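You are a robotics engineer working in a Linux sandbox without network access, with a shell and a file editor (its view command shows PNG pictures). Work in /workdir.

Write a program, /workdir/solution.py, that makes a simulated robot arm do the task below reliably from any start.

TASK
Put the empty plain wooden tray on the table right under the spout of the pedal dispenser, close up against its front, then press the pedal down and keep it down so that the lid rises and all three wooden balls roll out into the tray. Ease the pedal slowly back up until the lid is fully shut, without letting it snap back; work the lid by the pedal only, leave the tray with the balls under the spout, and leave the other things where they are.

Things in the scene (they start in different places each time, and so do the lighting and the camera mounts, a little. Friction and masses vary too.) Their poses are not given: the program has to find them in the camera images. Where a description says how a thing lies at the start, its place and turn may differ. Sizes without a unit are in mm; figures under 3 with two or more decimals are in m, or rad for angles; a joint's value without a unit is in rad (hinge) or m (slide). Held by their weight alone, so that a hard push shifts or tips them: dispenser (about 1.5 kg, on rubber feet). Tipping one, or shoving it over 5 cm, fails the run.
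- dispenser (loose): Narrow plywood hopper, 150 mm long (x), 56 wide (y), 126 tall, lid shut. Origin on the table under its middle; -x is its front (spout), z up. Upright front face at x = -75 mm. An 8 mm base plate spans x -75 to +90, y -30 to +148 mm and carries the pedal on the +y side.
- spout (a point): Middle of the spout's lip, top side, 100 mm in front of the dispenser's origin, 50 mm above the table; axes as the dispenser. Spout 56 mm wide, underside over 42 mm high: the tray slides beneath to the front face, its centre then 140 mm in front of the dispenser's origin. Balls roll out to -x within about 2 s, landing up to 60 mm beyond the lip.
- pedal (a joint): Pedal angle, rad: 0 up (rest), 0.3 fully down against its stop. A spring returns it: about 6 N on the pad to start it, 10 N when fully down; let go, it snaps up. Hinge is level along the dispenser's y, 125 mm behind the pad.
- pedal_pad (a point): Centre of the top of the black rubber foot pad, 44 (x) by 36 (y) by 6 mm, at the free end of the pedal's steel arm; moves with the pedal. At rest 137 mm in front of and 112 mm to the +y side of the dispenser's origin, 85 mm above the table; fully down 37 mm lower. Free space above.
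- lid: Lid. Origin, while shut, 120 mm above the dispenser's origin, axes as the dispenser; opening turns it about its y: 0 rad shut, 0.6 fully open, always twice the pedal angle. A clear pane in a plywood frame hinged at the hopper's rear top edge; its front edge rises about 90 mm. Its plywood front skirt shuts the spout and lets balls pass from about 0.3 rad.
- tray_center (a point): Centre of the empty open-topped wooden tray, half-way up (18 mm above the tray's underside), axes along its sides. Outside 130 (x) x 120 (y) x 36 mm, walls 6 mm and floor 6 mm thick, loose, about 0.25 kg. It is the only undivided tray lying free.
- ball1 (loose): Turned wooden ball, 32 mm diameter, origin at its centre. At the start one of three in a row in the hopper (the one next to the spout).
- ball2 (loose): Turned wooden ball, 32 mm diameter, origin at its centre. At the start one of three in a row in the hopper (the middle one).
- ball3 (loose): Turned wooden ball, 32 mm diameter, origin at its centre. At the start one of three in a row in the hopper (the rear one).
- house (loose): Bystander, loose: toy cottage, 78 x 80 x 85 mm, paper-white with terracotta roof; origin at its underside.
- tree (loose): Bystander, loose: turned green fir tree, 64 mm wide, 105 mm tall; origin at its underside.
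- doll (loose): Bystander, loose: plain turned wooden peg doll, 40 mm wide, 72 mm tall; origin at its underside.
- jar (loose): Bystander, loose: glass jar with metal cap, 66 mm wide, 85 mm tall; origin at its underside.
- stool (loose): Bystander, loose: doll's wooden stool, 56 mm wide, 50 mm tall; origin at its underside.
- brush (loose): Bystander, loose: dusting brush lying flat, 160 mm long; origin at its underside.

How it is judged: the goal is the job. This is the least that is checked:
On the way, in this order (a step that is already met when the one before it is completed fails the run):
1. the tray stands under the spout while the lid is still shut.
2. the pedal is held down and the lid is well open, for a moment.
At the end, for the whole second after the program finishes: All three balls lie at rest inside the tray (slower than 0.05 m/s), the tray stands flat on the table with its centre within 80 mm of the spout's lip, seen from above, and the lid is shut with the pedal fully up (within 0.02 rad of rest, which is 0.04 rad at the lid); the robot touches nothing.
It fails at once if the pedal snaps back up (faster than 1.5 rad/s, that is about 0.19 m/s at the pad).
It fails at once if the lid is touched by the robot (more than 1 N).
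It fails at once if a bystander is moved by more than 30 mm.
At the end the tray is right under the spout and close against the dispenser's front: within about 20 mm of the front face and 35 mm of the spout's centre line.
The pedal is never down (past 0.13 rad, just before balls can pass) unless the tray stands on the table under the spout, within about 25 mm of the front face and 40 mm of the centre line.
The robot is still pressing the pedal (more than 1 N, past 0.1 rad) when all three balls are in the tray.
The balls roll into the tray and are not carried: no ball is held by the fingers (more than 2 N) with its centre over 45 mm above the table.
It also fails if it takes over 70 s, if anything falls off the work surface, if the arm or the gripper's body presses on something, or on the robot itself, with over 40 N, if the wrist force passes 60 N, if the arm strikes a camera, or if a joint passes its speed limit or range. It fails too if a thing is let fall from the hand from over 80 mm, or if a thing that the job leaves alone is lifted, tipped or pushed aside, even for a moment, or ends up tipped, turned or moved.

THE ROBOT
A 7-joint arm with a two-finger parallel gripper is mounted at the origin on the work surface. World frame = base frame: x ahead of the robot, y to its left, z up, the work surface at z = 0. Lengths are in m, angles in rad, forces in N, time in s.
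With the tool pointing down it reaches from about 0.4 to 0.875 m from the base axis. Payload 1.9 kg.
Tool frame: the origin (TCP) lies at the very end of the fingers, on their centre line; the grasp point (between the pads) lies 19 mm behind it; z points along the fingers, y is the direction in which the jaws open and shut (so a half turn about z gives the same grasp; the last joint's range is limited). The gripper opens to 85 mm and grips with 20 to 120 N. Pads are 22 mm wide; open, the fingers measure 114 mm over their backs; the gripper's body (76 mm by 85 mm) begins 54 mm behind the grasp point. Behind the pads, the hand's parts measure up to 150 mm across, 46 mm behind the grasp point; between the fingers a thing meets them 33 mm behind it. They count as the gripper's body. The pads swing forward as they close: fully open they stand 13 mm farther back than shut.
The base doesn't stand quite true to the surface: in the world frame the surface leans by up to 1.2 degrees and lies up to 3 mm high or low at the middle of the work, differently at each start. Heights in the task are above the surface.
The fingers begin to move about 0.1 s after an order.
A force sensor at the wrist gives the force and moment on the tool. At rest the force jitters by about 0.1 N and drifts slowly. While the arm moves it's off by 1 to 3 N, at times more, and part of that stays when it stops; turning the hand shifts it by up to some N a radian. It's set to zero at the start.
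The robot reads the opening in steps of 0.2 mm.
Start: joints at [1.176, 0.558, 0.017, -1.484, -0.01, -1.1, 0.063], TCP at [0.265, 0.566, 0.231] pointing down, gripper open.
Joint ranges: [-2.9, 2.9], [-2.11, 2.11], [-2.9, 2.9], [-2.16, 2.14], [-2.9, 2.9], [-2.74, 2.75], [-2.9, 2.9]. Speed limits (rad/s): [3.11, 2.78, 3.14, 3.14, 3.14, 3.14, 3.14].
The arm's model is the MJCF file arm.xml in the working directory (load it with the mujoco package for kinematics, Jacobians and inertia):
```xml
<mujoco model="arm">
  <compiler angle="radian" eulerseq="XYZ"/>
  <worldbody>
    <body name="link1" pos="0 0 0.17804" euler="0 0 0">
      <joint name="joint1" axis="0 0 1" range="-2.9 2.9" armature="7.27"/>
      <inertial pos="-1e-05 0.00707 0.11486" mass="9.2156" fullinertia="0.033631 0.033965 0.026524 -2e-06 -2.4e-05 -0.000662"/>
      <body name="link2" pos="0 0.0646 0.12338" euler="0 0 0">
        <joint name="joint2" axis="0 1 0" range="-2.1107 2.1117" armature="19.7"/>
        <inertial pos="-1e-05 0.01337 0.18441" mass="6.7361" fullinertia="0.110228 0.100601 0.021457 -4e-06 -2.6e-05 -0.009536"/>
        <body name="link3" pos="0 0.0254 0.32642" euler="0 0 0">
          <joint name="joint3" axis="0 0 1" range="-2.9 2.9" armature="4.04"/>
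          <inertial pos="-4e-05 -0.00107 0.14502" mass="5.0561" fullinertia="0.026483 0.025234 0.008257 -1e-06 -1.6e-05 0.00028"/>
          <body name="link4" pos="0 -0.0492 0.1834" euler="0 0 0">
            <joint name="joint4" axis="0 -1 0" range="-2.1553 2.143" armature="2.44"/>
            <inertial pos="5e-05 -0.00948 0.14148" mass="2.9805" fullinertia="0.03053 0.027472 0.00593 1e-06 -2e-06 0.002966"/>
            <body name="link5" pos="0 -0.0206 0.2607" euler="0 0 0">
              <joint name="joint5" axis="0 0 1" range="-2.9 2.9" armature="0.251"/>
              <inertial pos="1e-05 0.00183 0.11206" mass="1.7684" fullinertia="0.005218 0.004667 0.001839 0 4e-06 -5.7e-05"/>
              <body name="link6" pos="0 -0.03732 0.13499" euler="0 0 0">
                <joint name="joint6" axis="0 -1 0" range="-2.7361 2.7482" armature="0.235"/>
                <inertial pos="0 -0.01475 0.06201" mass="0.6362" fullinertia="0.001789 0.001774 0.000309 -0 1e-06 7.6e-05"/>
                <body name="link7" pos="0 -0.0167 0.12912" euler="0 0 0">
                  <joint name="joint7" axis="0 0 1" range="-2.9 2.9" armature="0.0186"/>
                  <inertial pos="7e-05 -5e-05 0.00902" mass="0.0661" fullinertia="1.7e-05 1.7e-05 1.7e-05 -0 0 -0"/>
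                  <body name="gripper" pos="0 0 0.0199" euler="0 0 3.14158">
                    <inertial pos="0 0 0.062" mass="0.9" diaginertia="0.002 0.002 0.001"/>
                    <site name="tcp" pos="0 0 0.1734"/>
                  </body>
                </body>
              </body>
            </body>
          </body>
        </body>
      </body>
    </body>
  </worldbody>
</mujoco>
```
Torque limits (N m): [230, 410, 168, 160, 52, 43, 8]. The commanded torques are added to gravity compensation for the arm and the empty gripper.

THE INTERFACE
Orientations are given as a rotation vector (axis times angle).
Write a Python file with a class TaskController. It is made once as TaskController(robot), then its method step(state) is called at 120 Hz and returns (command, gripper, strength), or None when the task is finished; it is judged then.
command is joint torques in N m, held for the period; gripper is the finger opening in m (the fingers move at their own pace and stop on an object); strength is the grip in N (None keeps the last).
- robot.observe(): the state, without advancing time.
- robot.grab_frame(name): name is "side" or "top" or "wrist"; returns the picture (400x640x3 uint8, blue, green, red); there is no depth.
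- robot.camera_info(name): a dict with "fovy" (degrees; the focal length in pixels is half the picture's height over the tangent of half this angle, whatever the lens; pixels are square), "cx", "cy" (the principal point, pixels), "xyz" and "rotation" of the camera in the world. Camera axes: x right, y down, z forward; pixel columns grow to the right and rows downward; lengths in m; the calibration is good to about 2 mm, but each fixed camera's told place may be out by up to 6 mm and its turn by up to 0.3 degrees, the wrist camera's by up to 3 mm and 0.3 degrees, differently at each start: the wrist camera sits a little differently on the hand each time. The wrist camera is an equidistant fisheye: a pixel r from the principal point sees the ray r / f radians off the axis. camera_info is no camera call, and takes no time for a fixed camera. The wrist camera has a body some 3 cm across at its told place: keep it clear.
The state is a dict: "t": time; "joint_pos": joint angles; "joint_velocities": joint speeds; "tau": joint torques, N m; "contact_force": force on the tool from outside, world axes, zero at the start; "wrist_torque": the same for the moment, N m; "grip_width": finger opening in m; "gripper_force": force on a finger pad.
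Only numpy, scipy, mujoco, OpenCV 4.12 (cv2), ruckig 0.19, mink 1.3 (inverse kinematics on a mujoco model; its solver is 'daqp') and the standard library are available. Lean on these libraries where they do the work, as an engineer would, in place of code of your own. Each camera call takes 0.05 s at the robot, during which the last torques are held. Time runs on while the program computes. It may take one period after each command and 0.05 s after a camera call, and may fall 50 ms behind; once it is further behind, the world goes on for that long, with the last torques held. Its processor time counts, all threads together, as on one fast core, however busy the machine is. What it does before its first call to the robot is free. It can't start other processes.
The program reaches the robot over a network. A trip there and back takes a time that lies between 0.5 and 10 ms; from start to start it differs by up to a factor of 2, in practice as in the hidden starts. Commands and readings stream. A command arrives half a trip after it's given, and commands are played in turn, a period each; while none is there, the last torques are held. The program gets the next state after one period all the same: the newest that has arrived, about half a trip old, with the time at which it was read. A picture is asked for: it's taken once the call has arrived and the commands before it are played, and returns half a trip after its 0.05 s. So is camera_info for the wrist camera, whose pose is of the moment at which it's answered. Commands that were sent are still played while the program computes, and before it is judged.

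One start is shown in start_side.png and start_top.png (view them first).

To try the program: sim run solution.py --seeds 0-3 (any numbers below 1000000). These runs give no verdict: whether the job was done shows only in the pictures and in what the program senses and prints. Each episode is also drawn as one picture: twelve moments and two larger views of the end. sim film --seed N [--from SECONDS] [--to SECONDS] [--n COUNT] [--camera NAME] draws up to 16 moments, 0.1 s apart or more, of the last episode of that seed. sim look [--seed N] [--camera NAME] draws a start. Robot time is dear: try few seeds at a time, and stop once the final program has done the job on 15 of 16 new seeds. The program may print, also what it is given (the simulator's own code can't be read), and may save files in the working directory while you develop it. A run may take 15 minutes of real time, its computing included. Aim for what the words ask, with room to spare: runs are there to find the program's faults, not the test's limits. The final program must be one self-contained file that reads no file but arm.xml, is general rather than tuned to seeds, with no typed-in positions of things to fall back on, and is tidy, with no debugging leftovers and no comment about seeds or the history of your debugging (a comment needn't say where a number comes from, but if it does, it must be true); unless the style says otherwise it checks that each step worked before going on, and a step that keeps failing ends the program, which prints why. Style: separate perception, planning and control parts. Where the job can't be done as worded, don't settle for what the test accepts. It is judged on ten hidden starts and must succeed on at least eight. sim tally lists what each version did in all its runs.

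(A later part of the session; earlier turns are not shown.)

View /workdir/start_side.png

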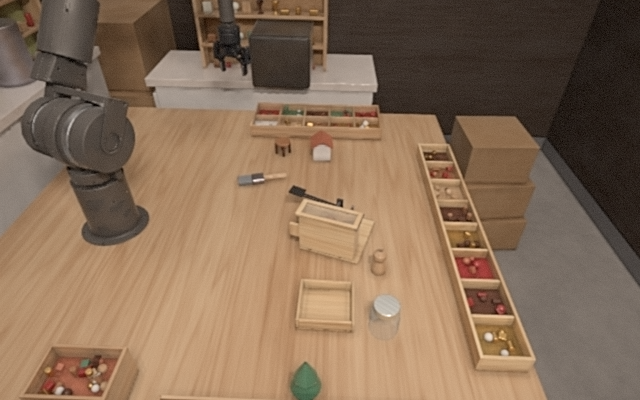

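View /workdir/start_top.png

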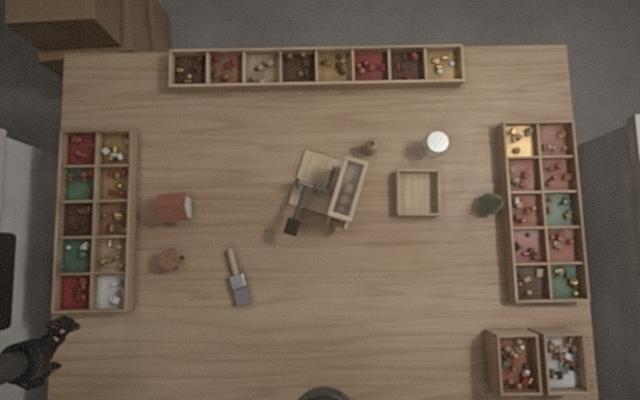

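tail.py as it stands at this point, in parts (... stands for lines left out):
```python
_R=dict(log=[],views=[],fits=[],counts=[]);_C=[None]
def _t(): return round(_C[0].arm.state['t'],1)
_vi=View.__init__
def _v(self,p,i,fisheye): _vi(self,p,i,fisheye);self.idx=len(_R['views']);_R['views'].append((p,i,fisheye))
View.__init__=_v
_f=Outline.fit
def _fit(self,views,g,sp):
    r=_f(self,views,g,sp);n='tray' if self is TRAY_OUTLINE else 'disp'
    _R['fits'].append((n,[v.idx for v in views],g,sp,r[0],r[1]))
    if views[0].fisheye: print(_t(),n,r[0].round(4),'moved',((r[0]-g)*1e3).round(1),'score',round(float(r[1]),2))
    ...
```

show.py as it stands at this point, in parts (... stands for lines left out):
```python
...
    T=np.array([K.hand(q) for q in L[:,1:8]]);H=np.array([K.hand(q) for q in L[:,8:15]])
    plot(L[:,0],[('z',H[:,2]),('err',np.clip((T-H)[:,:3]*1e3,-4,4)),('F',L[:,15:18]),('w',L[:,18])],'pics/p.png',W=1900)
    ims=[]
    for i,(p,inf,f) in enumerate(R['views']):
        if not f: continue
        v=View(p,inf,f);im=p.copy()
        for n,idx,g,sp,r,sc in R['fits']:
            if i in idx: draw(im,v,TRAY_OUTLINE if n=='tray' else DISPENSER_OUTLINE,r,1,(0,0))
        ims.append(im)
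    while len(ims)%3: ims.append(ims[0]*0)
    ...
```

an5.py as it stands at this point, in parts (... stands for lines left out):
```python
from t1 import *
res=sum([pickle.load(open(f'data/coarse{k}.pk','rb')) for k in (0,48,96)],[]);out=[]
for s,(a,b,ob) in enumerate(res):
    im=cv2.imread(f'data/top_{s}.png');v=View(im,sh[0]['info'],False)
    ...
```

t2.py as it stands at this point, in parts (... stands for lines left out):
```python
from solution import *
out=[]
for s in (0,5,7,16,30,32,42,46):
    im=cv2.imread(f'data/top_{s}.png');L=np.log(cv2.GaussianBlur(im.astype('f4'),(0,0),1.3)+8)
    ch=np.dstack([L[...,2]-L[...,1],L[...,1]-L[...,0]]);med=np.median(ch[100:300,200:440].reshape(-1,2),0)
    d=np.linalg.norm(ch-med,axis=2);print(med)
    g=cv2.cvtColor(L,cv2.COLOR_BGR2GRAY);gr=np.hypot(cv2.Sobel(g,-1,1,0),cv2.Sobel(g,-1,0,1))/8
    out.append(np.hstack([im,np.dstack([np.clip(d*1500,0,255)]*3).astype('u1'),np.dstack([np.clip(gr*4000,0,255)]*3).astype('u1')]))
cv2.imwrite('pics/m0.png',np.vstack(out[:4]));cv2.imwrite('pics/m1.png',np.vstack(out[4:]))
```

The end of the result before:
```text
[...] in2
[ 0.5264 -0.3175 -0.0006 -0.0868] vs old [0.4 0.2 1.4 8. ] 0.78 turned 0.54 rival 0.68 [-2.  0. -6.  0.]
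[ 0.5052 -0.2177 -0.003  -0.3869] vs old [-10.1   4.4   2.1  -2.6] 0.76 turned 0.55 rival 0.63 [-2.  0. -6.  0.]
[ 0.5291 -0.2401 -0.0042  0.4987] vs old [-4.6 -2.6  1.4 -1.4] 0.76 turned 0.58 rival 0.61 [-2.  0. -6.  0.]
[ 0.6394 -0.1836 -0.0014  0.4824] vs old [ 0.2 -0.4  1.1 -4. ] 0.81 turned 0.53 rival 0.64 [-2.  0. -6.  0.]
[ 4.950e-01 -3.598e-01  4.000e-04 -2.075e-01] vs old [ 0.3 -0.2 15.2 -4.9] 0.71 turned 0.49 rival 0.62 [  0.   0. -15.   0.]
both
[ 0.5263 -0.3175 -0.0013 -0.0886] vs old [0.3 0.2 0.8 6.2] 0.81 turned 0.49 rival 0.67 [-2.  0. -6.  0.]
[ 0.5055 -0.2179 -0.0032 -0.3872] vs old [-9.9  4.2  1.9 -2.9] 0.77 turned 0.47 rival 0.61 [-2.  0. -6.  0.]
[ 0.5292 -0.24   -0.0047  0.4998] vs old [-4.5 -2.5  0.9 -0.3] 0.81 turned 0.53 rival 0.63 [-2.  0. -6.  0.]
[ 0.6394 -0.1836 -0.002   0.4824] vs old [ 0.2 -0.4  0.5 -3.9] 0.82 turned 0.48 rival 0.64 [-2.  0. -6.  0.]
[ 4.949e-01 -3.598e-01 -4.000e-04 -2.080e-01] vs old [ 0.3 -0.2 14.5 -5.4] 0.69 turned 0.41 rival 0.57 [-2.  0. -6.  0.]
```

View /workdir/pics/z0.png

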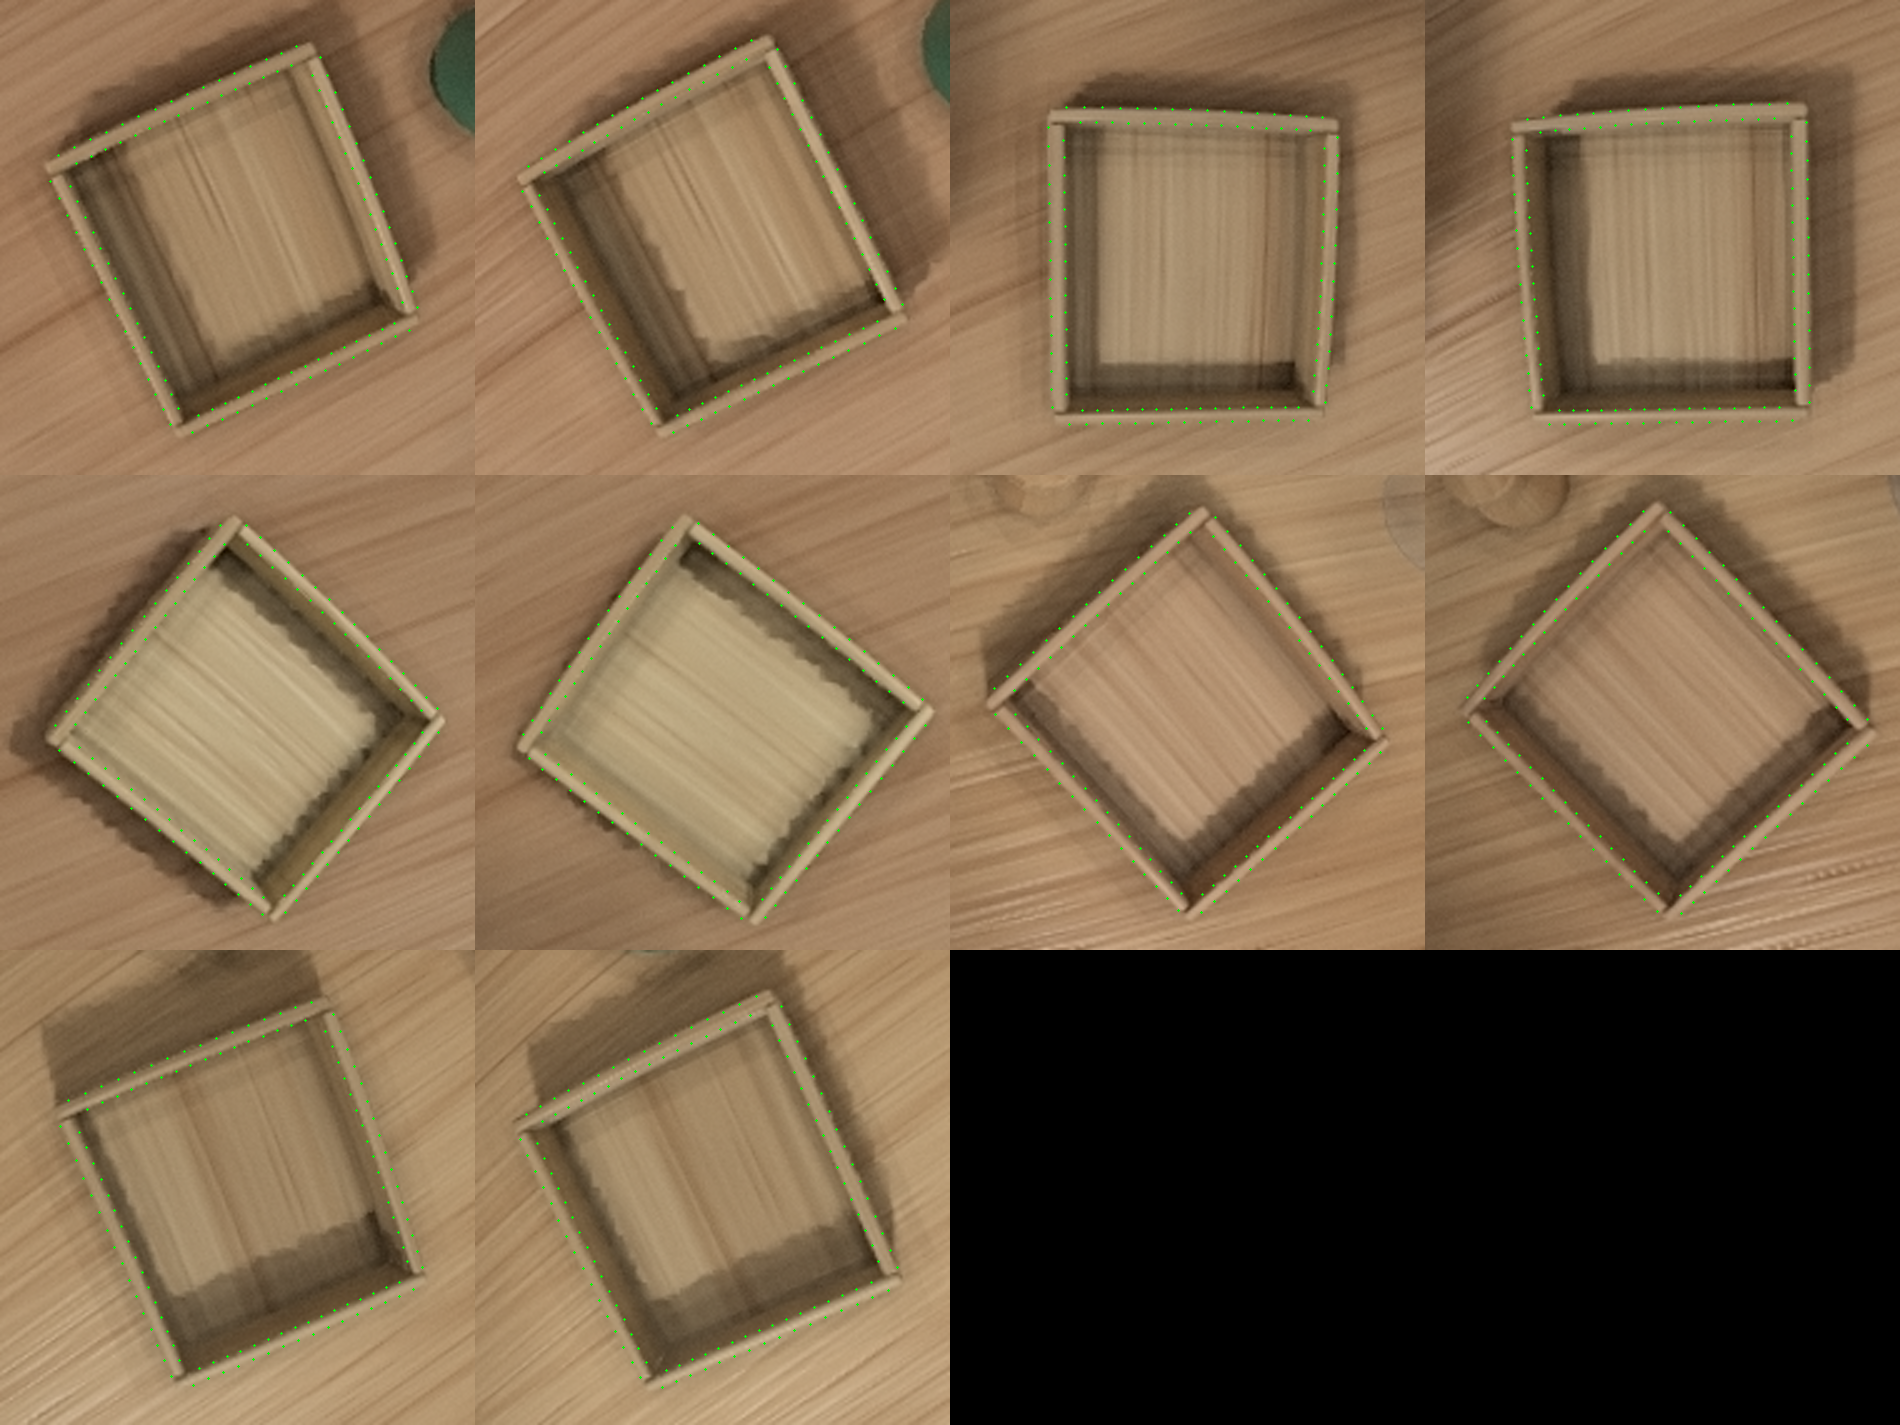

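```bash
cd /workdir; python - <<'E'
s=open('solution.py').read()
def rep(a,b):
    global s
    assert a in s,a
    s=s.replace(a,b)
def between(a,b,new):
    global s
    i=s.index(a);j=s.index(b,i);s=s[:i]+new+s[j:]
rep(" / SS,"," / 0.25,")
between("SS=0.2","DISPENSER_OUTLINE =",'''# The rim is brighter than the walls inside it, and mostly brighter than what lies outside.
RIM_OUTSIDE = rectangle([0, 0, TRAY_HEIGHT], TRAY_HALF)
RIM_INSIDE = rectangle([0, 0, TRAY_HEIGHT], TRAY_HALF - TRAY_WALL)
TRAY_OUTLINE = Outline(RIM_OUTSIDE, bright_edges=2 * RIM_INSIDE + [edge[::-1] for edge in RIM_OUTSIDE],
                       lookalike_turns=(0.0, np.pi / 2))

BRUSH_OUTLINE = Outline(
    rectangle(*BRUSH_HEAD) + rectangle(*BRUSH_HANDLE)[:2] + rectangle(*BRUSH_HANDLE)[3:]
    + rectangle([-0.018, 0, 0.014], [0.019, 0.019])[2:3],  # where the bristles leave the ferrule
    lookalike_turns=(0.0,))

''')
rep("the ferrule\n    lookalike_turns=(0.0,))","the ferrule")
rep("[0.019, 0.019])[2:3],  #","[0.019, 0.019])[2:3])  #")
rep("PAD_SLOPE = 0.15\n","""PAD_SLOPE = 0.15
SPOUT_HALF_WIDTH = 0.028

# Centres of the tops and half sizes, in the brush's frame.
BRUSH_HEAD = np.array([-0.040, 0, 0.014]), np.array([0.041, 0.019])
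BRUSH_HANDLE = np.array([0.040, 0, 0.010]), np.array([0.039, 0.009])
""")
rep("def __init__(self, picture, info, fisheye):","def __init__(self, picture, info, fisheye, mount_error=(0.0, 0.0, 0.0)):")
rep('''        self.position = np.array(info["xyz"], np.float32)
''','')
rep('''        self.fisheye = fisheye
''','''        self.position = np.float32(info["xyz"] - self.rotation @ mount_error)
        self.fisheye = fisheye
''')
between("    def obstacles(self, tray):","class PlanView",'''    def coloured_things(self, tray):
        """Points of the things that are not the colour of wood."""
        return self._marked(self.coloured, tray, 0.012)

    def sharp_edges(self, tray):
        """Points on the edges of any things, and of shadows; those of the tray's own shadow are left out."""
        return self._marked(self.edgy, tray, 0.04)

    def _marked(self, mask, tray, margin):
        points = self.points + [0, 0, 0.06]
        return points[self._at(mask, points) & (distance_outside(to_local(tray, points), -TRAY_HALF, TRAY_HALF) > margin)]


''')
rep('''def grid(*axes):''','''def distance_outside(points, low, high):
    """How far points lie beyond the sides of a rectangle, seen from above; negative inside."""
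    return np.maximum(low - points[:, :2], points[:, :2] - high).max(1)


def grid(*axes):''')
rep("class Outline:",'''def brush_head_likeness(plan):
    """A patch of the right length and width that is not the colour of wood, amid wood."""
    around = np.minimum.reduce([plan.box(0, side * 0.034, 0.07, 0.012, plan.wooden) for side in (-1, 1)])
    return around - plan.box(0, 0, 0.08, 0.036, plan.wooden) + plan.box(0, 0, 0.2, 0.2, plan.wooden) - 1


class Outline:''')
rep("def ball_scores(",'''def spot_brushes(table):
    """Rough poses at which the brush may lie, the likeliest first."""
    shifts = np.arange(-3, 4) * 0.003
    turns = np.radians(np.arange(-12, 13, 3))
    found = []
    for head in table.search(brush_head_likeness, BRUSH_HEAD[0][2], np.radians(np.arange(0, 180, 15)))[:2]:
        poses = head + grid(shifts, shifts, [0], np.append(turns, turns + np.pi)).reshape(-1, 4)
        poses[:, :3] = to_world(poses, -BRUSH_HEAD[0] * [1, 1, 0])
        found.append(BRUSH_OUTLINE.best([table.top], poses))
    return [pose for pose, _ in sorted(found, key=lambda match: -match[1])]


def brush_points(brush):
    shares = grid(np.linspace(-1, 1, 41), np.linspace(-1, 1, 11), [0]).reshape(-1, 3)
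    return to_world(brush, np.vstack([centre + shares * [*half, 0] for centre, half in (BRUSH_HEAD, BRUSH_HANDLE)]))


def wrist_mount_error(views, opposite, dispenser):
    """The dispenser's true pose and the error of the wrist camera's told place, in camera axes.

    With the hand turned right round, the error shifts the dispenser's apparent place the opposite way.
    """
    seen, score = DISPENSER_OUTLINE.fit([opposite], dispenser, (0.012, 0.012, 0, 0.035))
    error = (dispenser - seen) / 2 if score > GOOD_FIT else np.zeros(4)
    return dispenser - error, error[:3] @ views[0].rotation


def ball_scores(''')
rep("def wrist_mount_error(views, opposite, dispenser):","def wrist_mount_error(view, opposite, dispenser):");rep("error[:3] @ views[0].rotation","error[:3] @ view.rotation")
rep("    GOOD_FIT = 0.55\n","");rep("self.GOOD_FIT","GOOD_FIT")
rep("perception\n\nclass View","perception\n\nGOOD_FIT = 0.5\n\n\nclass View")
rep("GRASP_HEIGHT = 0.014\nSTANDOFF = FRONT_X - LIP_X + 0.010\n","GRASP_HEIGHT = 0.015\nSPOUT_CLEARANCE = 0.010\nLAST_GAP = 0.006\n")
between("@dataclass","def dispenser_viewpoints",'''@dataclass
class TrayPlan:
    """How the tray is held and brought under the spout.

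    It is pinched at the middle of the wall that is to end up away from the pedal, set
    down clear of the spout, in front of it or beside it, and slid beneath.
    """

    quarter_turns: int  # which wall is pinched
    lean: float  # leaning the wrist outwards lets the fingers reach closer to the base
    sideways: bool
    offset: float  # of the tray from the spout's centre line

    @property
    def half(self):
        """The seated tray's half sizes along the dispenser's axes."""
        return np.roll(TRAY_HALF, self.quarter_turns)

    def route(self):
        """The tray's centre in the dispenser's frame: set down, nearly there, and seated."""
        seated = np.array([FRONT_X - self.half[0], self.offset])
        nearly = seated - [LAST_GAP, 0]
        if self.sideways:
            return np.array([[nearly[0], -SPOUT_HALF_WIDTH - SPOUT_CLEARANCE - self.half[1]], nearly, seated])
        return np.array([[LIP_X - SPOUT_CLEARANCE - self.half[0], self.offset], nearly, seated])

    def tray_poses(self, dispenser):
        yaw = dispenser[3] - self.quarter_turns * np.pi / 2
        return [np.append(to_world(dispenser, [x, y, 0]), yaw) for x, y in self.route()]

    def hand(self, tray):
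        frame = tray + [0, 0, 0, self.quarter_turns * np.pi / 2]
        return hand_at(frame, [0, TRAY_WALL / 2 - self.half[1], GRASP_HEIGHT], lean=self.lean)

    def hands(self, dispenser):
        return [self.hand(tray) for tray in self.tray_poses(dispenser)]

    def room_on_route(self, points, dispenser):
        """How near the sliding tray, and the finger outside its wall, come to the points."""
        route = self.route()
        low, high = route.min(0) - self.half - [0, 0.03], route.max(0) + self.half
        return distance_outside(to_local(dispenser, points), low, high).min(initial=np.inf)

    def seat_error(self, tray, dispenser):
        """The tray's gap to the dispenser's front, and its offset from the spout's centre line."""
        x, y, _ = to_local(dispenser, tray[:3])
        return FRONT_X - self.half[0] - x, y

    def is_seated(self, tray, dispenser):
        gap, offset = self.seat_error(tray, dispenser)
        return gap < 0.010 and abs(offset) < max(0.015, abs(self.offset) + 0.007)


def may_block_route(points, dispenser):
    """Whether roughly known points are so near any way under the spout that they need measuring."""
    return any(TrayPlan(0, 0.0, sideways, 0.0).room_on_route(points, dispenser) < 0.04 for sideways in (False, True))


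def room_round_hand(hand, points):
    return distance_outside(to_local(hand[:4], points), -HAND_HALF, HAND_HALF).min(initial=np.inf)


def plan_tray(kinematics, tray, dispenser, things, edges, brush):
    """The roomiest and simplest plan within reach.

    `things`, `edges` and `brush` are points to keep clear of.  The edges count only round
    the tray, as those near the spout are mostly of the dispenser's shadow.
    """
    body = to_world(dispenser, grid(np.linspace(LIP_X, 0.09, 20), np.linspace(-0.03, 0.15, 19), [0]).reshape(-1, 3))
    round_tray = np.vstack([things, edges, body])
    beside_spout = things[to_local(dispenser, things)[:, 1] < -0.06]
    pick_rooms = [room_round_hand(TrayPlan(turns, 0.0, False, 0.0).hand(tray), round_tray) for turns in range(4)]
    options, way_in = [], False
    for turns, sideways, offset in itertools.product(range(4), (False, True), (0.0, 0.008, -0.008, -0.016, -0.024)):
        plan = TrayPlan(turns, 0.0, sideways, offset)
        pick, entry = plan.hand(tray), plan.hands(dispenser)[0]
        route_room = plan.room_on_route(brush, dispenser)
        if route_room < 0.002 or sideways and room_round_hand(entry, beside_spout) < 0:
            continue
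        way_in = True
        if pick_rooms[turns] > 0:
            merit = (min(pick_rooms[turns], 0.035) + 3 * min(route_room, 0.012) - 0.4 * abs(offset) - 0.007 * sideways
                     - 0.003 * (turns % 2) - 0.005 * abs(twist(entry) - twist(pick)))
            options += [(merit - 0.1 * lean, replace(plan, lean=lean)) for lean in (0.0, 0.02, 0.04, 0.06, 0.08, 0.1)]
    if not way_in:
        raise StepFailed("something lies where the tray has to stand, and the other things are not to be moved")
    for _, plan in sorted(options, key=lambda option: -option[0]):
        if all(kinematics.reaches(raised(hand, -0.012)) for hand in [plan.hand(tray), *plan.hands(dispenser)]):
            return plan
    raise StepFailed("no wall of the tray is both within reach and clear of other things")


def viewpoint_over(thing, back, aside, turn):
    bearing = np.arctan2(thing[1], thing[0])
    radius = max(np.hypot(thing[0], thing[1]) - back, 0.42)
    return hand_at(np.array([0, 0, 0, bearing]), [radius, aside, TRAVEL_HEIGHT], turn)


def tray_viewpoints(tray):
    return [viewpoint_over(tray, 0.04, aside, 0.0) for aside in (0.06, -0.06)]


def brush_viewpoints(brush):
    return [viewpoint_over(brush, back, 0.04, -np.pi / 2) for back in (-0.08, 0.02)]


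''')
rep("import dataclass","import dataclass, replace")
between("def dispenser_viewpoints","def hand_on_pad",'''def dispenser_viewpoints(dispenser):
    """One with the hand turned right round, then a pair of which the last looks down on the spout."""
    return [hand_at(dispenser, [-0.05, 0.0, 0.22], np.pi / 2),
            *(hand_at(dispenser, [x, 0.085, 0.22], -np.pi / 2) for x in (0.0, -0.14))]


''')
rep('''def poses_between(''','''def twist(hand):
    """The hand's turn from facing straight away from the base."""
    return wrap(hand[3] - np.arctan2(hand[1], hand[0]))


def poses_between(''')
rep('''        bearing = np.arctan2(hand[1], hand[0])
        return np.array([np.hypot(hand[0], hand[1]), bearing, hand[2], wrap(hand[3] - bearing), hand[4]])''','''        return np.array([np.hypot(hand[0], hand[1]), np.arctan2(hand[1], hand[0]), hand[2], twist(hand), hand[4]])''')
rep("radius, bearing, z, twist, lean =","radius, bearing, z, turn, lean =");rep("bearing + twist, lean]","bearing + turn, lean]")
rep('''            bearing = np.arctan2(hand[1], hand[0])
            near = np.array([bearing, 0.6, 0, -1.7, 0, -0.85, np.clip(wrap(bearing - hand[3]), -2.8, 2.8)])''','''            near = np.array([np.arctan2(hand[1], hand[0]), 0.6, 0, -1.7, 0, -0.85, np.clip(-twist(hand), -2.8, 2.8)])''')
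rep('''    def path(self, joints''','''    def reaches(self, hand):
        return self.joints(hand) is not None

    def path(self, joints''')
rep("        self.script = self.run()","        self.mount_error = np.zeros(3)\n        self.script = self.run()")
between("    def do_job(self):","    def work_pedal(",'''    def do_job(self):
        tray, dispenser, plan = yield from self.survey()
        yield from self.pick_tray(tray, plan, tray_viewpoints)
        yield from self.carry_tray(plan, dispenser)
        tray, dispenser = yield from self.seat_tray(plan, dispenser)
        yield from self.dispense(tray, dispenser, plan)

    def survey(self):
        """Find things from overhead, measure them with the wrist camera and plan the tray's way."""
        yield from self.arm.rest()
        table = TableMap(View(self.robot.grab_frame("top"), self.robot.camera_info("top"), fisheye=False))
        dispenser, views = yield from self.locate("dispenser", DISPENSER_OUTLINE, spot_dispensers(table),
                                                  dispenser_viewpoints)
        dispenser, self.mount_error = wrist_mount_error(views[-1], views[0], dispenser)

        brush = np.empty((0, 3))
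        guesses = spot_brushes(table)
        if guesses and may_block_route(brush_points(guesses[0]), dispenser):
            pose, _ = yield from self.locate("brush", BRUSH_OUTLINE, guesses, brush_viewpoints)
            brush = brush_points(pose)

        tray, _ = yield from self.locate("tray", TRAY_OUTLINE, spot_trays(table), tray_viewpoints)
        plan = plan_tray(self.kinematics, tray, dispenser, table.coloured_things(tray), table.sharp_edges(tray), brush)
        return tray, dispenser, plan

    def look_from(self, viewpoints):
        views = []
        for hand in viewpoints:
            yield from self.arm.move(hand)
            yield from self.arm.rest()
            views.append(View(self.robot.grab_frame("wrist"), self.robot.camera_info("wrist"), True, self.mount_error))
        return views

    def locate(self, name, outline, guesses, viewpoints):
        """Measure a thing, in the last two views, at the first rough pose where it really is."""
        for guess in itertools.islice(guesses, self.ATTEMPTS):
            hands = viewpoints(guess)
            if all(self.kinematics.reaches(hand) for hand in hands):
                views = yield from self.look_from(hands)
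                fits = [outline.fit(views[-2:], guess + [0, 0, 0, turn], (0.018, 0.018, 0.01, 0.035))
                        for turn in outline.lookalike_turns]
                pose, score = max(fits, key=lambda fit: fit[1])
                if score > GOOD_FIT:
                    return pose, views
        raise StepFailed(f"the {name} was not found")

    def holds_wall(self):
        return abs(self.arm.state["grip_width"] - TRAY_WALL) < 0.003

    def pick_tray(self, tray, plan, viewpoints):
        """Pinch the tray's wall; after a miss, measure the tray again."""
        arm = self.arm
        for _ in range(self.ATTEMPTS):
            hand = plan.hand(tray)
            arm.opening = self.AROUND_WALL
            yield from arm.move(raised(hand, CARRY_LIFT))
            yield from arm.move(raised(hand, 0.027), 0.25)
            if (yield from arm.touch(hand, 0.016, 3.5)) is None:
                yield from arm.grip(0.0, 50.0)
                if self.holds_wall():
                    return
                yield from arm.grip(self.AROUND_WALL)
            yield from arm.move(raised(hand, CARRY_LIFT), 0.25)
            arm.opening = self.WIDE_OPEN
            tray, _ = yield from self.locate("tray", TRAY_OUTLINE, [tray], viewpoints)
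        raise StepFailed("the fingers did not close on the tray's wall")

    def carry_tray(self, plan, dispenser):
        """Lift the tray over everything and bring it down to just above the table, clear of the spout."""
        arm = self.arm
        entry = plan.hands(dispenser)[0]
        for hand, speed in ((raised(arm.target, CARRY_LIFT), 0.2), (raised(entry, CARRY_LIFT), 0.3),
                            (raised(entry, 0.022), 0.2)):
            yield from arm.move(hand, speed)
            if not self.holds_wall():
                raise StepFailed("the tray slipped from the fingers")
        if (yield from arm.touch(raised(entry, 0.007), 0.015, 2.0)) is not None:
            yield from arm.move(raised(entry, 0.03), 0.05)
            raise StepFailed("the tray came down on something that lies on the table")

    def lower_tray(self):
        contact = yield from self.arm.touch(raised(self.arm.target, -0.022), 0.006, 1.8)
        if contact is None:
            raise StepFailed("the tray did not meet the table")
        return contact

    def slide_tray_home(self, plan, dispenser):
        """Slide the held tray, just off the table, under the spout until it touches the front, and set it down."""
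        arm = self.arm
        yield from arm.move(raised((yield from self.lower_tray()), 0.002), 0.02)
        _, nearly, seated = plan.hands(dispenser)
        nearly[2] = seated[2] = arm.target[2]
        for _ in range(self.ATTEMPTS):
            contact = yield from arm.touch(nearly, 0.025, 3.5)
            if contact is None:
                break
            yield from arm.move(advanced(contact, -0.004), 0.02)
            nearly = advanced(nearly, -0.004)
        contact = yield from arm.touch(advanced(seated, 0.008), 0.006, 2.5)
        if contact is not None:
            yield from arm.move(advanced(contact, -0.001), 0.02)
        yield from arm.move((yield from self.lower_tray()), 0.02)

    def seat_tray(self, plan, dispenser):
        """Leave the held tray against the dispenser's front.  Returns both poses as then seen."""
        arm = self.arm
        for attempts_left in reversed(range(self.ATTEMPTS)):
            yield from self.slide_tray_home(plan, dispenser)
            yield from arm.grip(self.AROUND_WALL)
            yield from arm.move(raised(arm.target, CARRY_LIFT), 0.2)
            _, tray, dispenser = yield from self.inspect(plan.tray_poses(dispenser)[-1], dispenser)
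            if plan.is_seated(tray, dispenser):
                return tray, dispenser
            if attempts_left:
                yield from self.pick_tray(tray, plan, lambda _: dispenser_viewpoints(dispenser)[1:])
                yield from arm.move(raised(arm.target, 0.002), 0.02)
        raise StepFailed("the tray would not go up against the dispenser's front")

    def inspect(self, tray, dispenser):
        """Look down on the tray at the spout and on the shut dispenser.  Returns the view and both poses."""
        self.arm.opening = self.WIDE_OPEN
        views = yield from self.look_from(dispenser_viewpoints(dispenser)[-1:])
        tray, tray_score = TRAY_OUTLINE.fit(views, tray, (0.027, 0.027, 0.005, 0.07))
        dispenser, dispenser_score = DISPENSER_OUTLINE.fit(views, dispenser, (0.012, 0.012, 0, 0.07))
        if tray_score < GOOD_FIT_UNDER_SPOUT:
            raise StepFailed("the tray is not to be seen at the spout")
        if dispenser_score < GOOD_FIT:
            raise StepFailed("the dispenser is not to be seen in its place with its lid shut")
        return views[0], tray, dispenser

    def dispense(self, tray, dispenser, plan):
        """Work the pedal, once more if a ball is missing, and check how things are left."""
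        for _ in range(2):
            yield from self.work_pedal(dispenser)
            view, tray, dispenser = yield from self.inspect(tray, dispenser)
            if not plan.is_seated(tray, dispenser):
                raise StepFailed("the tray has moved away from the spout")
            balls = count_balls(view, tray)
            if balls == BALL_COUNT:
                return
        raise StepFailed(f"{balls} balls are to be seen in the tray, not {BALL_COUNT}")

''')
rep("GOOD_FIT = 0.5\n","GOOD_FIT = 0.5\nGOOD_FIT_UNDER_SPOUT = 0.4\n")
open('solution.py','w').write(s)

s=open('tail.py').read()
rep("def _v(self,p,i,fisheye): _vi(self,p,i,fisheye);self.idx=len(_R['views']);_R['views'].append((p,i,fisheye))","def _v(self,p,i,fisheye,m=(0,0,0)): _vi(self,p,i,fisheye,m);self.idx=len(_R['views']);_R['views'].append((p,i,fisheye,m))")
rep("else 'disp'","else 'brush' if self is BRUSH_OUTLINE else 'disp'")
s=s.replace("choose_grasp","plan_tray").replace("Grasp.","TrayPlan.").replace("print(g)","print(g,'brush room',round(g.room_on_route(a[-1],a[2]),4))")
open('tail.py','w').write(s)
s=open('show.py').read()
rep("for i,(p,inf,f) in enumerate(R['views']):","for i,w in enumerate(R['views']):\n        p,inf,f=w[:3]")
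rep("v=View(p,inf,f)","v=View(*w)");rep("TRAY_OUTLINE if n=='tray' else DISPENSER_OUTLINE","dict(tray=TRAY_OUTLINE,disp=DISPENSER_OUTLINE,brush=BRUSH_OUTLINE)[n]")
open('show.py','w').write(s)
E
cat > t3.py <<'E'
from t1 import *
import multiprocessing as mp
old=sum([pickle.load(open(f'data/coarse{k}.pk','rb')) for k in (0,48,96)],[])
def job(s):
    K=Kinematics(mujoco.MjModel.from_xml_path('arm.xml'))
    im=cv2.imread(f'data/top_{s}.png');v=View(im,sh[0]['info'],False);T=TableMap(v)
    a=next(spot_trays(T));b=next(spot_dispensers(T));t=time.process_time();br=spot_brushes(T);t1=time.process_time()
    near=may_block_route(brush_points(br[0]),b)
    try: p=plan_tray(K,a,b,T.coloured_things(a),T.sharp_edges(a),brush_points(br[0]));msg=f'{p} {p.room_on_route(brush_points(br[0]),b):.3f}';odd=p.sideways or p.offset or p.lean>.04
    except StepFailed as e: msg=str(e);odd=True
    reach=all(K.reaches(h) for h in tray_viewpoints(a)+dispenser_viewpoints(b)+brush_viewpoints(br[0]))
    dv=np.abs(a-old[s][0]).max()>.05 or np.abs(a-old[s][0])[:2].max()>.008
    if odd or not reach or dv: print(s,msg,'reach',reach,'traydiff',(a-old[s][0]).round(3) if dv else '',round(t1-t,2),round(time.process_time()-t1,2))
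    u,w=[int(x[0]) for x in v.project(br[0][None,:3])]
    o=cv2.resize(cv2.copyMakeBorder(im,50,50,50,50,0)[w+10:w+90,u+10:u+90],None,fx=2,fy=2);draw(o,v,BRUSH_OUTLINE,br[0],2,(u-40,w-40));cv2.putText(o,f'{s}{"*"*near}',(0,12),0,.5,(255,255,255))
    return o,near
if __name__=='__main__':
    r=mp.Pool(4).map(job,range(144));out=[x[0] for x in r];print('near',sum(x[1] for x in r))
    cv2.imwrite('pics/m0.png',np.vstack([np.hstack(out[i:i+12]) for i in range(0,144,12)]))
E
OMP_NUM_THREADS=1 python t3.py | sort -n
```

View /workdir/pics/m0.png

```text
0 TrayPlan(quarter_turns=3, lean=0.0, sideways=False, offset=0.0) 0.102 reach True traydiff [-0.008  0.006  0.     0.001] 0.18 0.05
near 36
3 TrayPlan(quarter_turns=0, lean=0.0, sideways=False, offset=0.0) 0.219 reach True traydiff [0.009 0.006 0.    0.005] 0.14 0.04
4 TrayPlan(quarter_turns=3, lean=0.0, sideways=False, offset=0.0) 0.178 reach True traydiff [-0.009 -0.001  0.     0.003] 0.13 0.04
5 TrayPlan(quarter_turns=3, lean=0.0, sideways=True, offset=0.0) 0.021 reach True traydiff  0.13 0.04
8 TrayPlan(quarter_turns=3, lean=0.0, sideways=False, offset=-0.016) 0.014 reach True traydiff  0.15 0.03
11 TrayPlan(quarter_turns=3, lean=0.06, sideways=True, offset=0.0) 0.014 reach True traydiff  0.12 0.05
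17 TrayPlan(quarter_turns=0, lean=0.08, sideways=False, offset=0.0) 0.082 reach True traydiff  0.14 0.07
19 something lies where the tray has to stand, and the other things are not to be moved reach True traydiff [-0.004 -0.008  0.     0.003] 0.21 0.05
20 something lies where the tray has to stand, and the other things are not to be moved reach True traydiff  0.22 0.05
23 TrayPlan(quarter_turns=0, lean=0.0, sideways=False, offset=0.0) 0.082 reach True traydiff [ 0.012 -0.007  0.     0.002] 0.13 0.04
28 TrayPlan(quarter_turns=0, lean=0.0, sideways=False, offset=0.0) 0.043 reach True traydiff [ 0.001 -0.008  0.    -0.01 ] 0.13 0.04
32 TrayPlan(quarter_turns=3, lean=0.0, sideways=False, offset=-0.024) 0.007 reach True traydiff  0.13 0.05
34 TrayPlan(quarter_turns=3, lean=0.04, sideways=False, offset=0.0) 0.011 reach True traydiff [ 0.009 -0.     0.     0.01 ] 0.13 0.05
35 TrayPlan(quarter_turns=0, lean=0.0, sideways=False, offset=0.0) 0.242 reach True traydiff [-0.008 -0.006  0.     0.007] 0.14 0.04
36 TrayPlan(quarter_turns=3, lean=0.0, sideways=True, offset=0.0) 0.035 reach True traydiff  0.13 0.04
39 TrayPlan(quarter_turns=0, lean=0.0, sideways=False, offset=0.0) 0.107 reach True traydiff [ 0.001 -0.008  0.    -0.002] 0.13 0.04
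46 TrayPlan(quarter_turns=3, lean=0.0, sideways=False, offset=0.0) 0.174 reach True traydiff [-0.009 -0.003  0.     0.005] 0.13 0.04
49 TrayPlan(quarter_turns=0, lean=0.04, sideways=False, offset=0.0) 0.048 reach True traydiff [ 0.008  0.     0.    -0.   ] 0.13 0.05
52 TrayPlan(quarter_turns=0, lean=0.0, sideways=False, offset=0.0) 0.051 reach True traydiff [ 0.004 -0.008  0.    -0.008] 0.13 0.04
54 TrayPlan(quarter_turns=3, lean=0.0, sideways=False, offset=0.0) 0.068 reach True traydiff [-0.004  0.008  0.     0.038] 0.14 0.04
56 TrayPlan(quarter_turns=0, lean=0.0, sideways=False, offset=0.0) 0.207 reach True traydiff [-0.008  0.002  0.    -0.003] 0.13 0.04
58 TrayPlan(quarter_turns=0, lean=0.0, sideways=False, offset=-0.008) 0.017 reach True traydiff  0.13 0.04
59 TrayPlan(quarter_turns=3, lean=0.0, sideways=False, offset=-0.008) 0.017 reach True traydiff  0.13 0.04
60 TrayPlan(quarter_turns=3, lean=0.0, sideways=False, offset=0.0) 0.246 reach True traydiff [ 0.004 -0.008  0.     0.004] 0.13 0.04
61 no wall of the tray is both within reach and clear of other things reach True traydiff  0.13 0.44
62 TrayPlan(quarter_turns=3, lean=0.0, sideways=True, offset=0.0) 0.025 reach True traydiff  0.13 0.04
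63 TrayPlan(quarter_turns=3, lean=0.02, sideways=True, offset=-0.024) 0.010 reach True traydiff  0.13 0.03
65 TrayPlan(quarter_turns=0, lean=0.0, sideways=False, offset=0.0) 0.115 reach True traydiff [ 0.009 -0.006  0.    -0.001] 0.13 0.04
67 TrayPlan(quarter_turns=1, lean=0.06, sideways=False, offset=0.0) 0.057 reach True traydiff  0.15 0.15
71 no wall of the tray is both within reach and clear of other things reach True traydiff  0.13 0.57
72 TrayPlan(quarter_turns=0, lean=0.0, sideways=True, offset=0.0) 0.017 reach True traydiff [0.003 0.009 0.    0.003] 0.13 0.03
76 TrayPlan(quarter_turns=3, lean=0.0, sideways=False, offset=0.0) 0.037 reach True traydiff [-0.004 -0.011  0.    -0.012] 0.12 0.04
77 TrayPlan(quarter_turns=0, lean=0.0, sideways=False, offset=-0.024) 0.010 reach True traydiff  0.13 0.03
91 TrayPlan(quarter_turns=3, lean=0.0, sideways=True, offset=0.0) 0.034 reach True traydiff  0.15 0.04
94 TrayPlan(quarter_turns=0, lean=0.0, sideways=False, offset=0.0) 0.020 reach True traydiff [-0.008  0.011  0.    -0.005] 0.14 0.04
95 TrayPlan(quarter_turns=0, lean=0.0, sideways=False, offset=0.0) 0.025 reach True traydiff [-0.002 -0.01   0.    -0.005] 0.12 0.04
97 TrayPlan(quarter_turns=0, lean=0.0, sideways=False, offset=0.0) 0.118 reach True traydiff [-0.007  0.01   0.     0.004] 0.13 0.04
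98 TrayPlan(quarter_turns=3, lean=0.04, sideways=False, offset=0.0) 0.113 reach True traydiff [ 0.005 -0.009  0.    -0.003] 0.13 0.04
100 TrayPlan(quarter_turns=3, lean=0.0, sideways=True, offset=0.0) 0.010 reach True traydiff  0.14 0.03
101 TrayPlan(quarter_turns=1, lean=0.0, sideways=False, offset=-0.008) 0.013 reach True traydiff  0.15 0.04
102 something lies where the tray has to stand, and the other things are not to be moved reach True traydiff  0.14 0.03
110 TrayPlan(quarter_turns=0, lean=0.0, sideways=False, offset=0.0) 0.140 reach True traydiff [ 0.008 -0.004  0.    -0.   ] 0.13 0.04
111 TrayPlan(quarter_turns=3, lean=0.06, sideways=False, offset=0.0) 0.082 reach True traydiff  0.17 0.06
114 TrayPlan(quarter_turns=3, lean=0.0, sideways=False, offset=0.0) 0.166 reach True traydiff [0.008 0.004 0.    0.002] 0.12 0.04
124 TrayPlan(quarter_turns=0, lean=0.0, sideways=False, offset=-0.016) 0.015 reach True traydiff  0.14 0.03
128 TrayPlan(quarter_turns=0, lean=0.0, sideways=False, offset=-0.024) 0.006 reach True traydiff  0.12 0.03
130 TrayPlan(quarter_turns=0, lean=0.0, sideways=False, offset=0.0) 0.200 reach True traydiff [0.008 0.003 0.    0.   ] 0.13 0.04
131 TrayPlan(quarter_turns=3, lean=0.0, sideways=True, offset=0.0) 0.031 reach True traydiff [-0.005 -0.009  0.    -0.006] 0.12 0.04
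```

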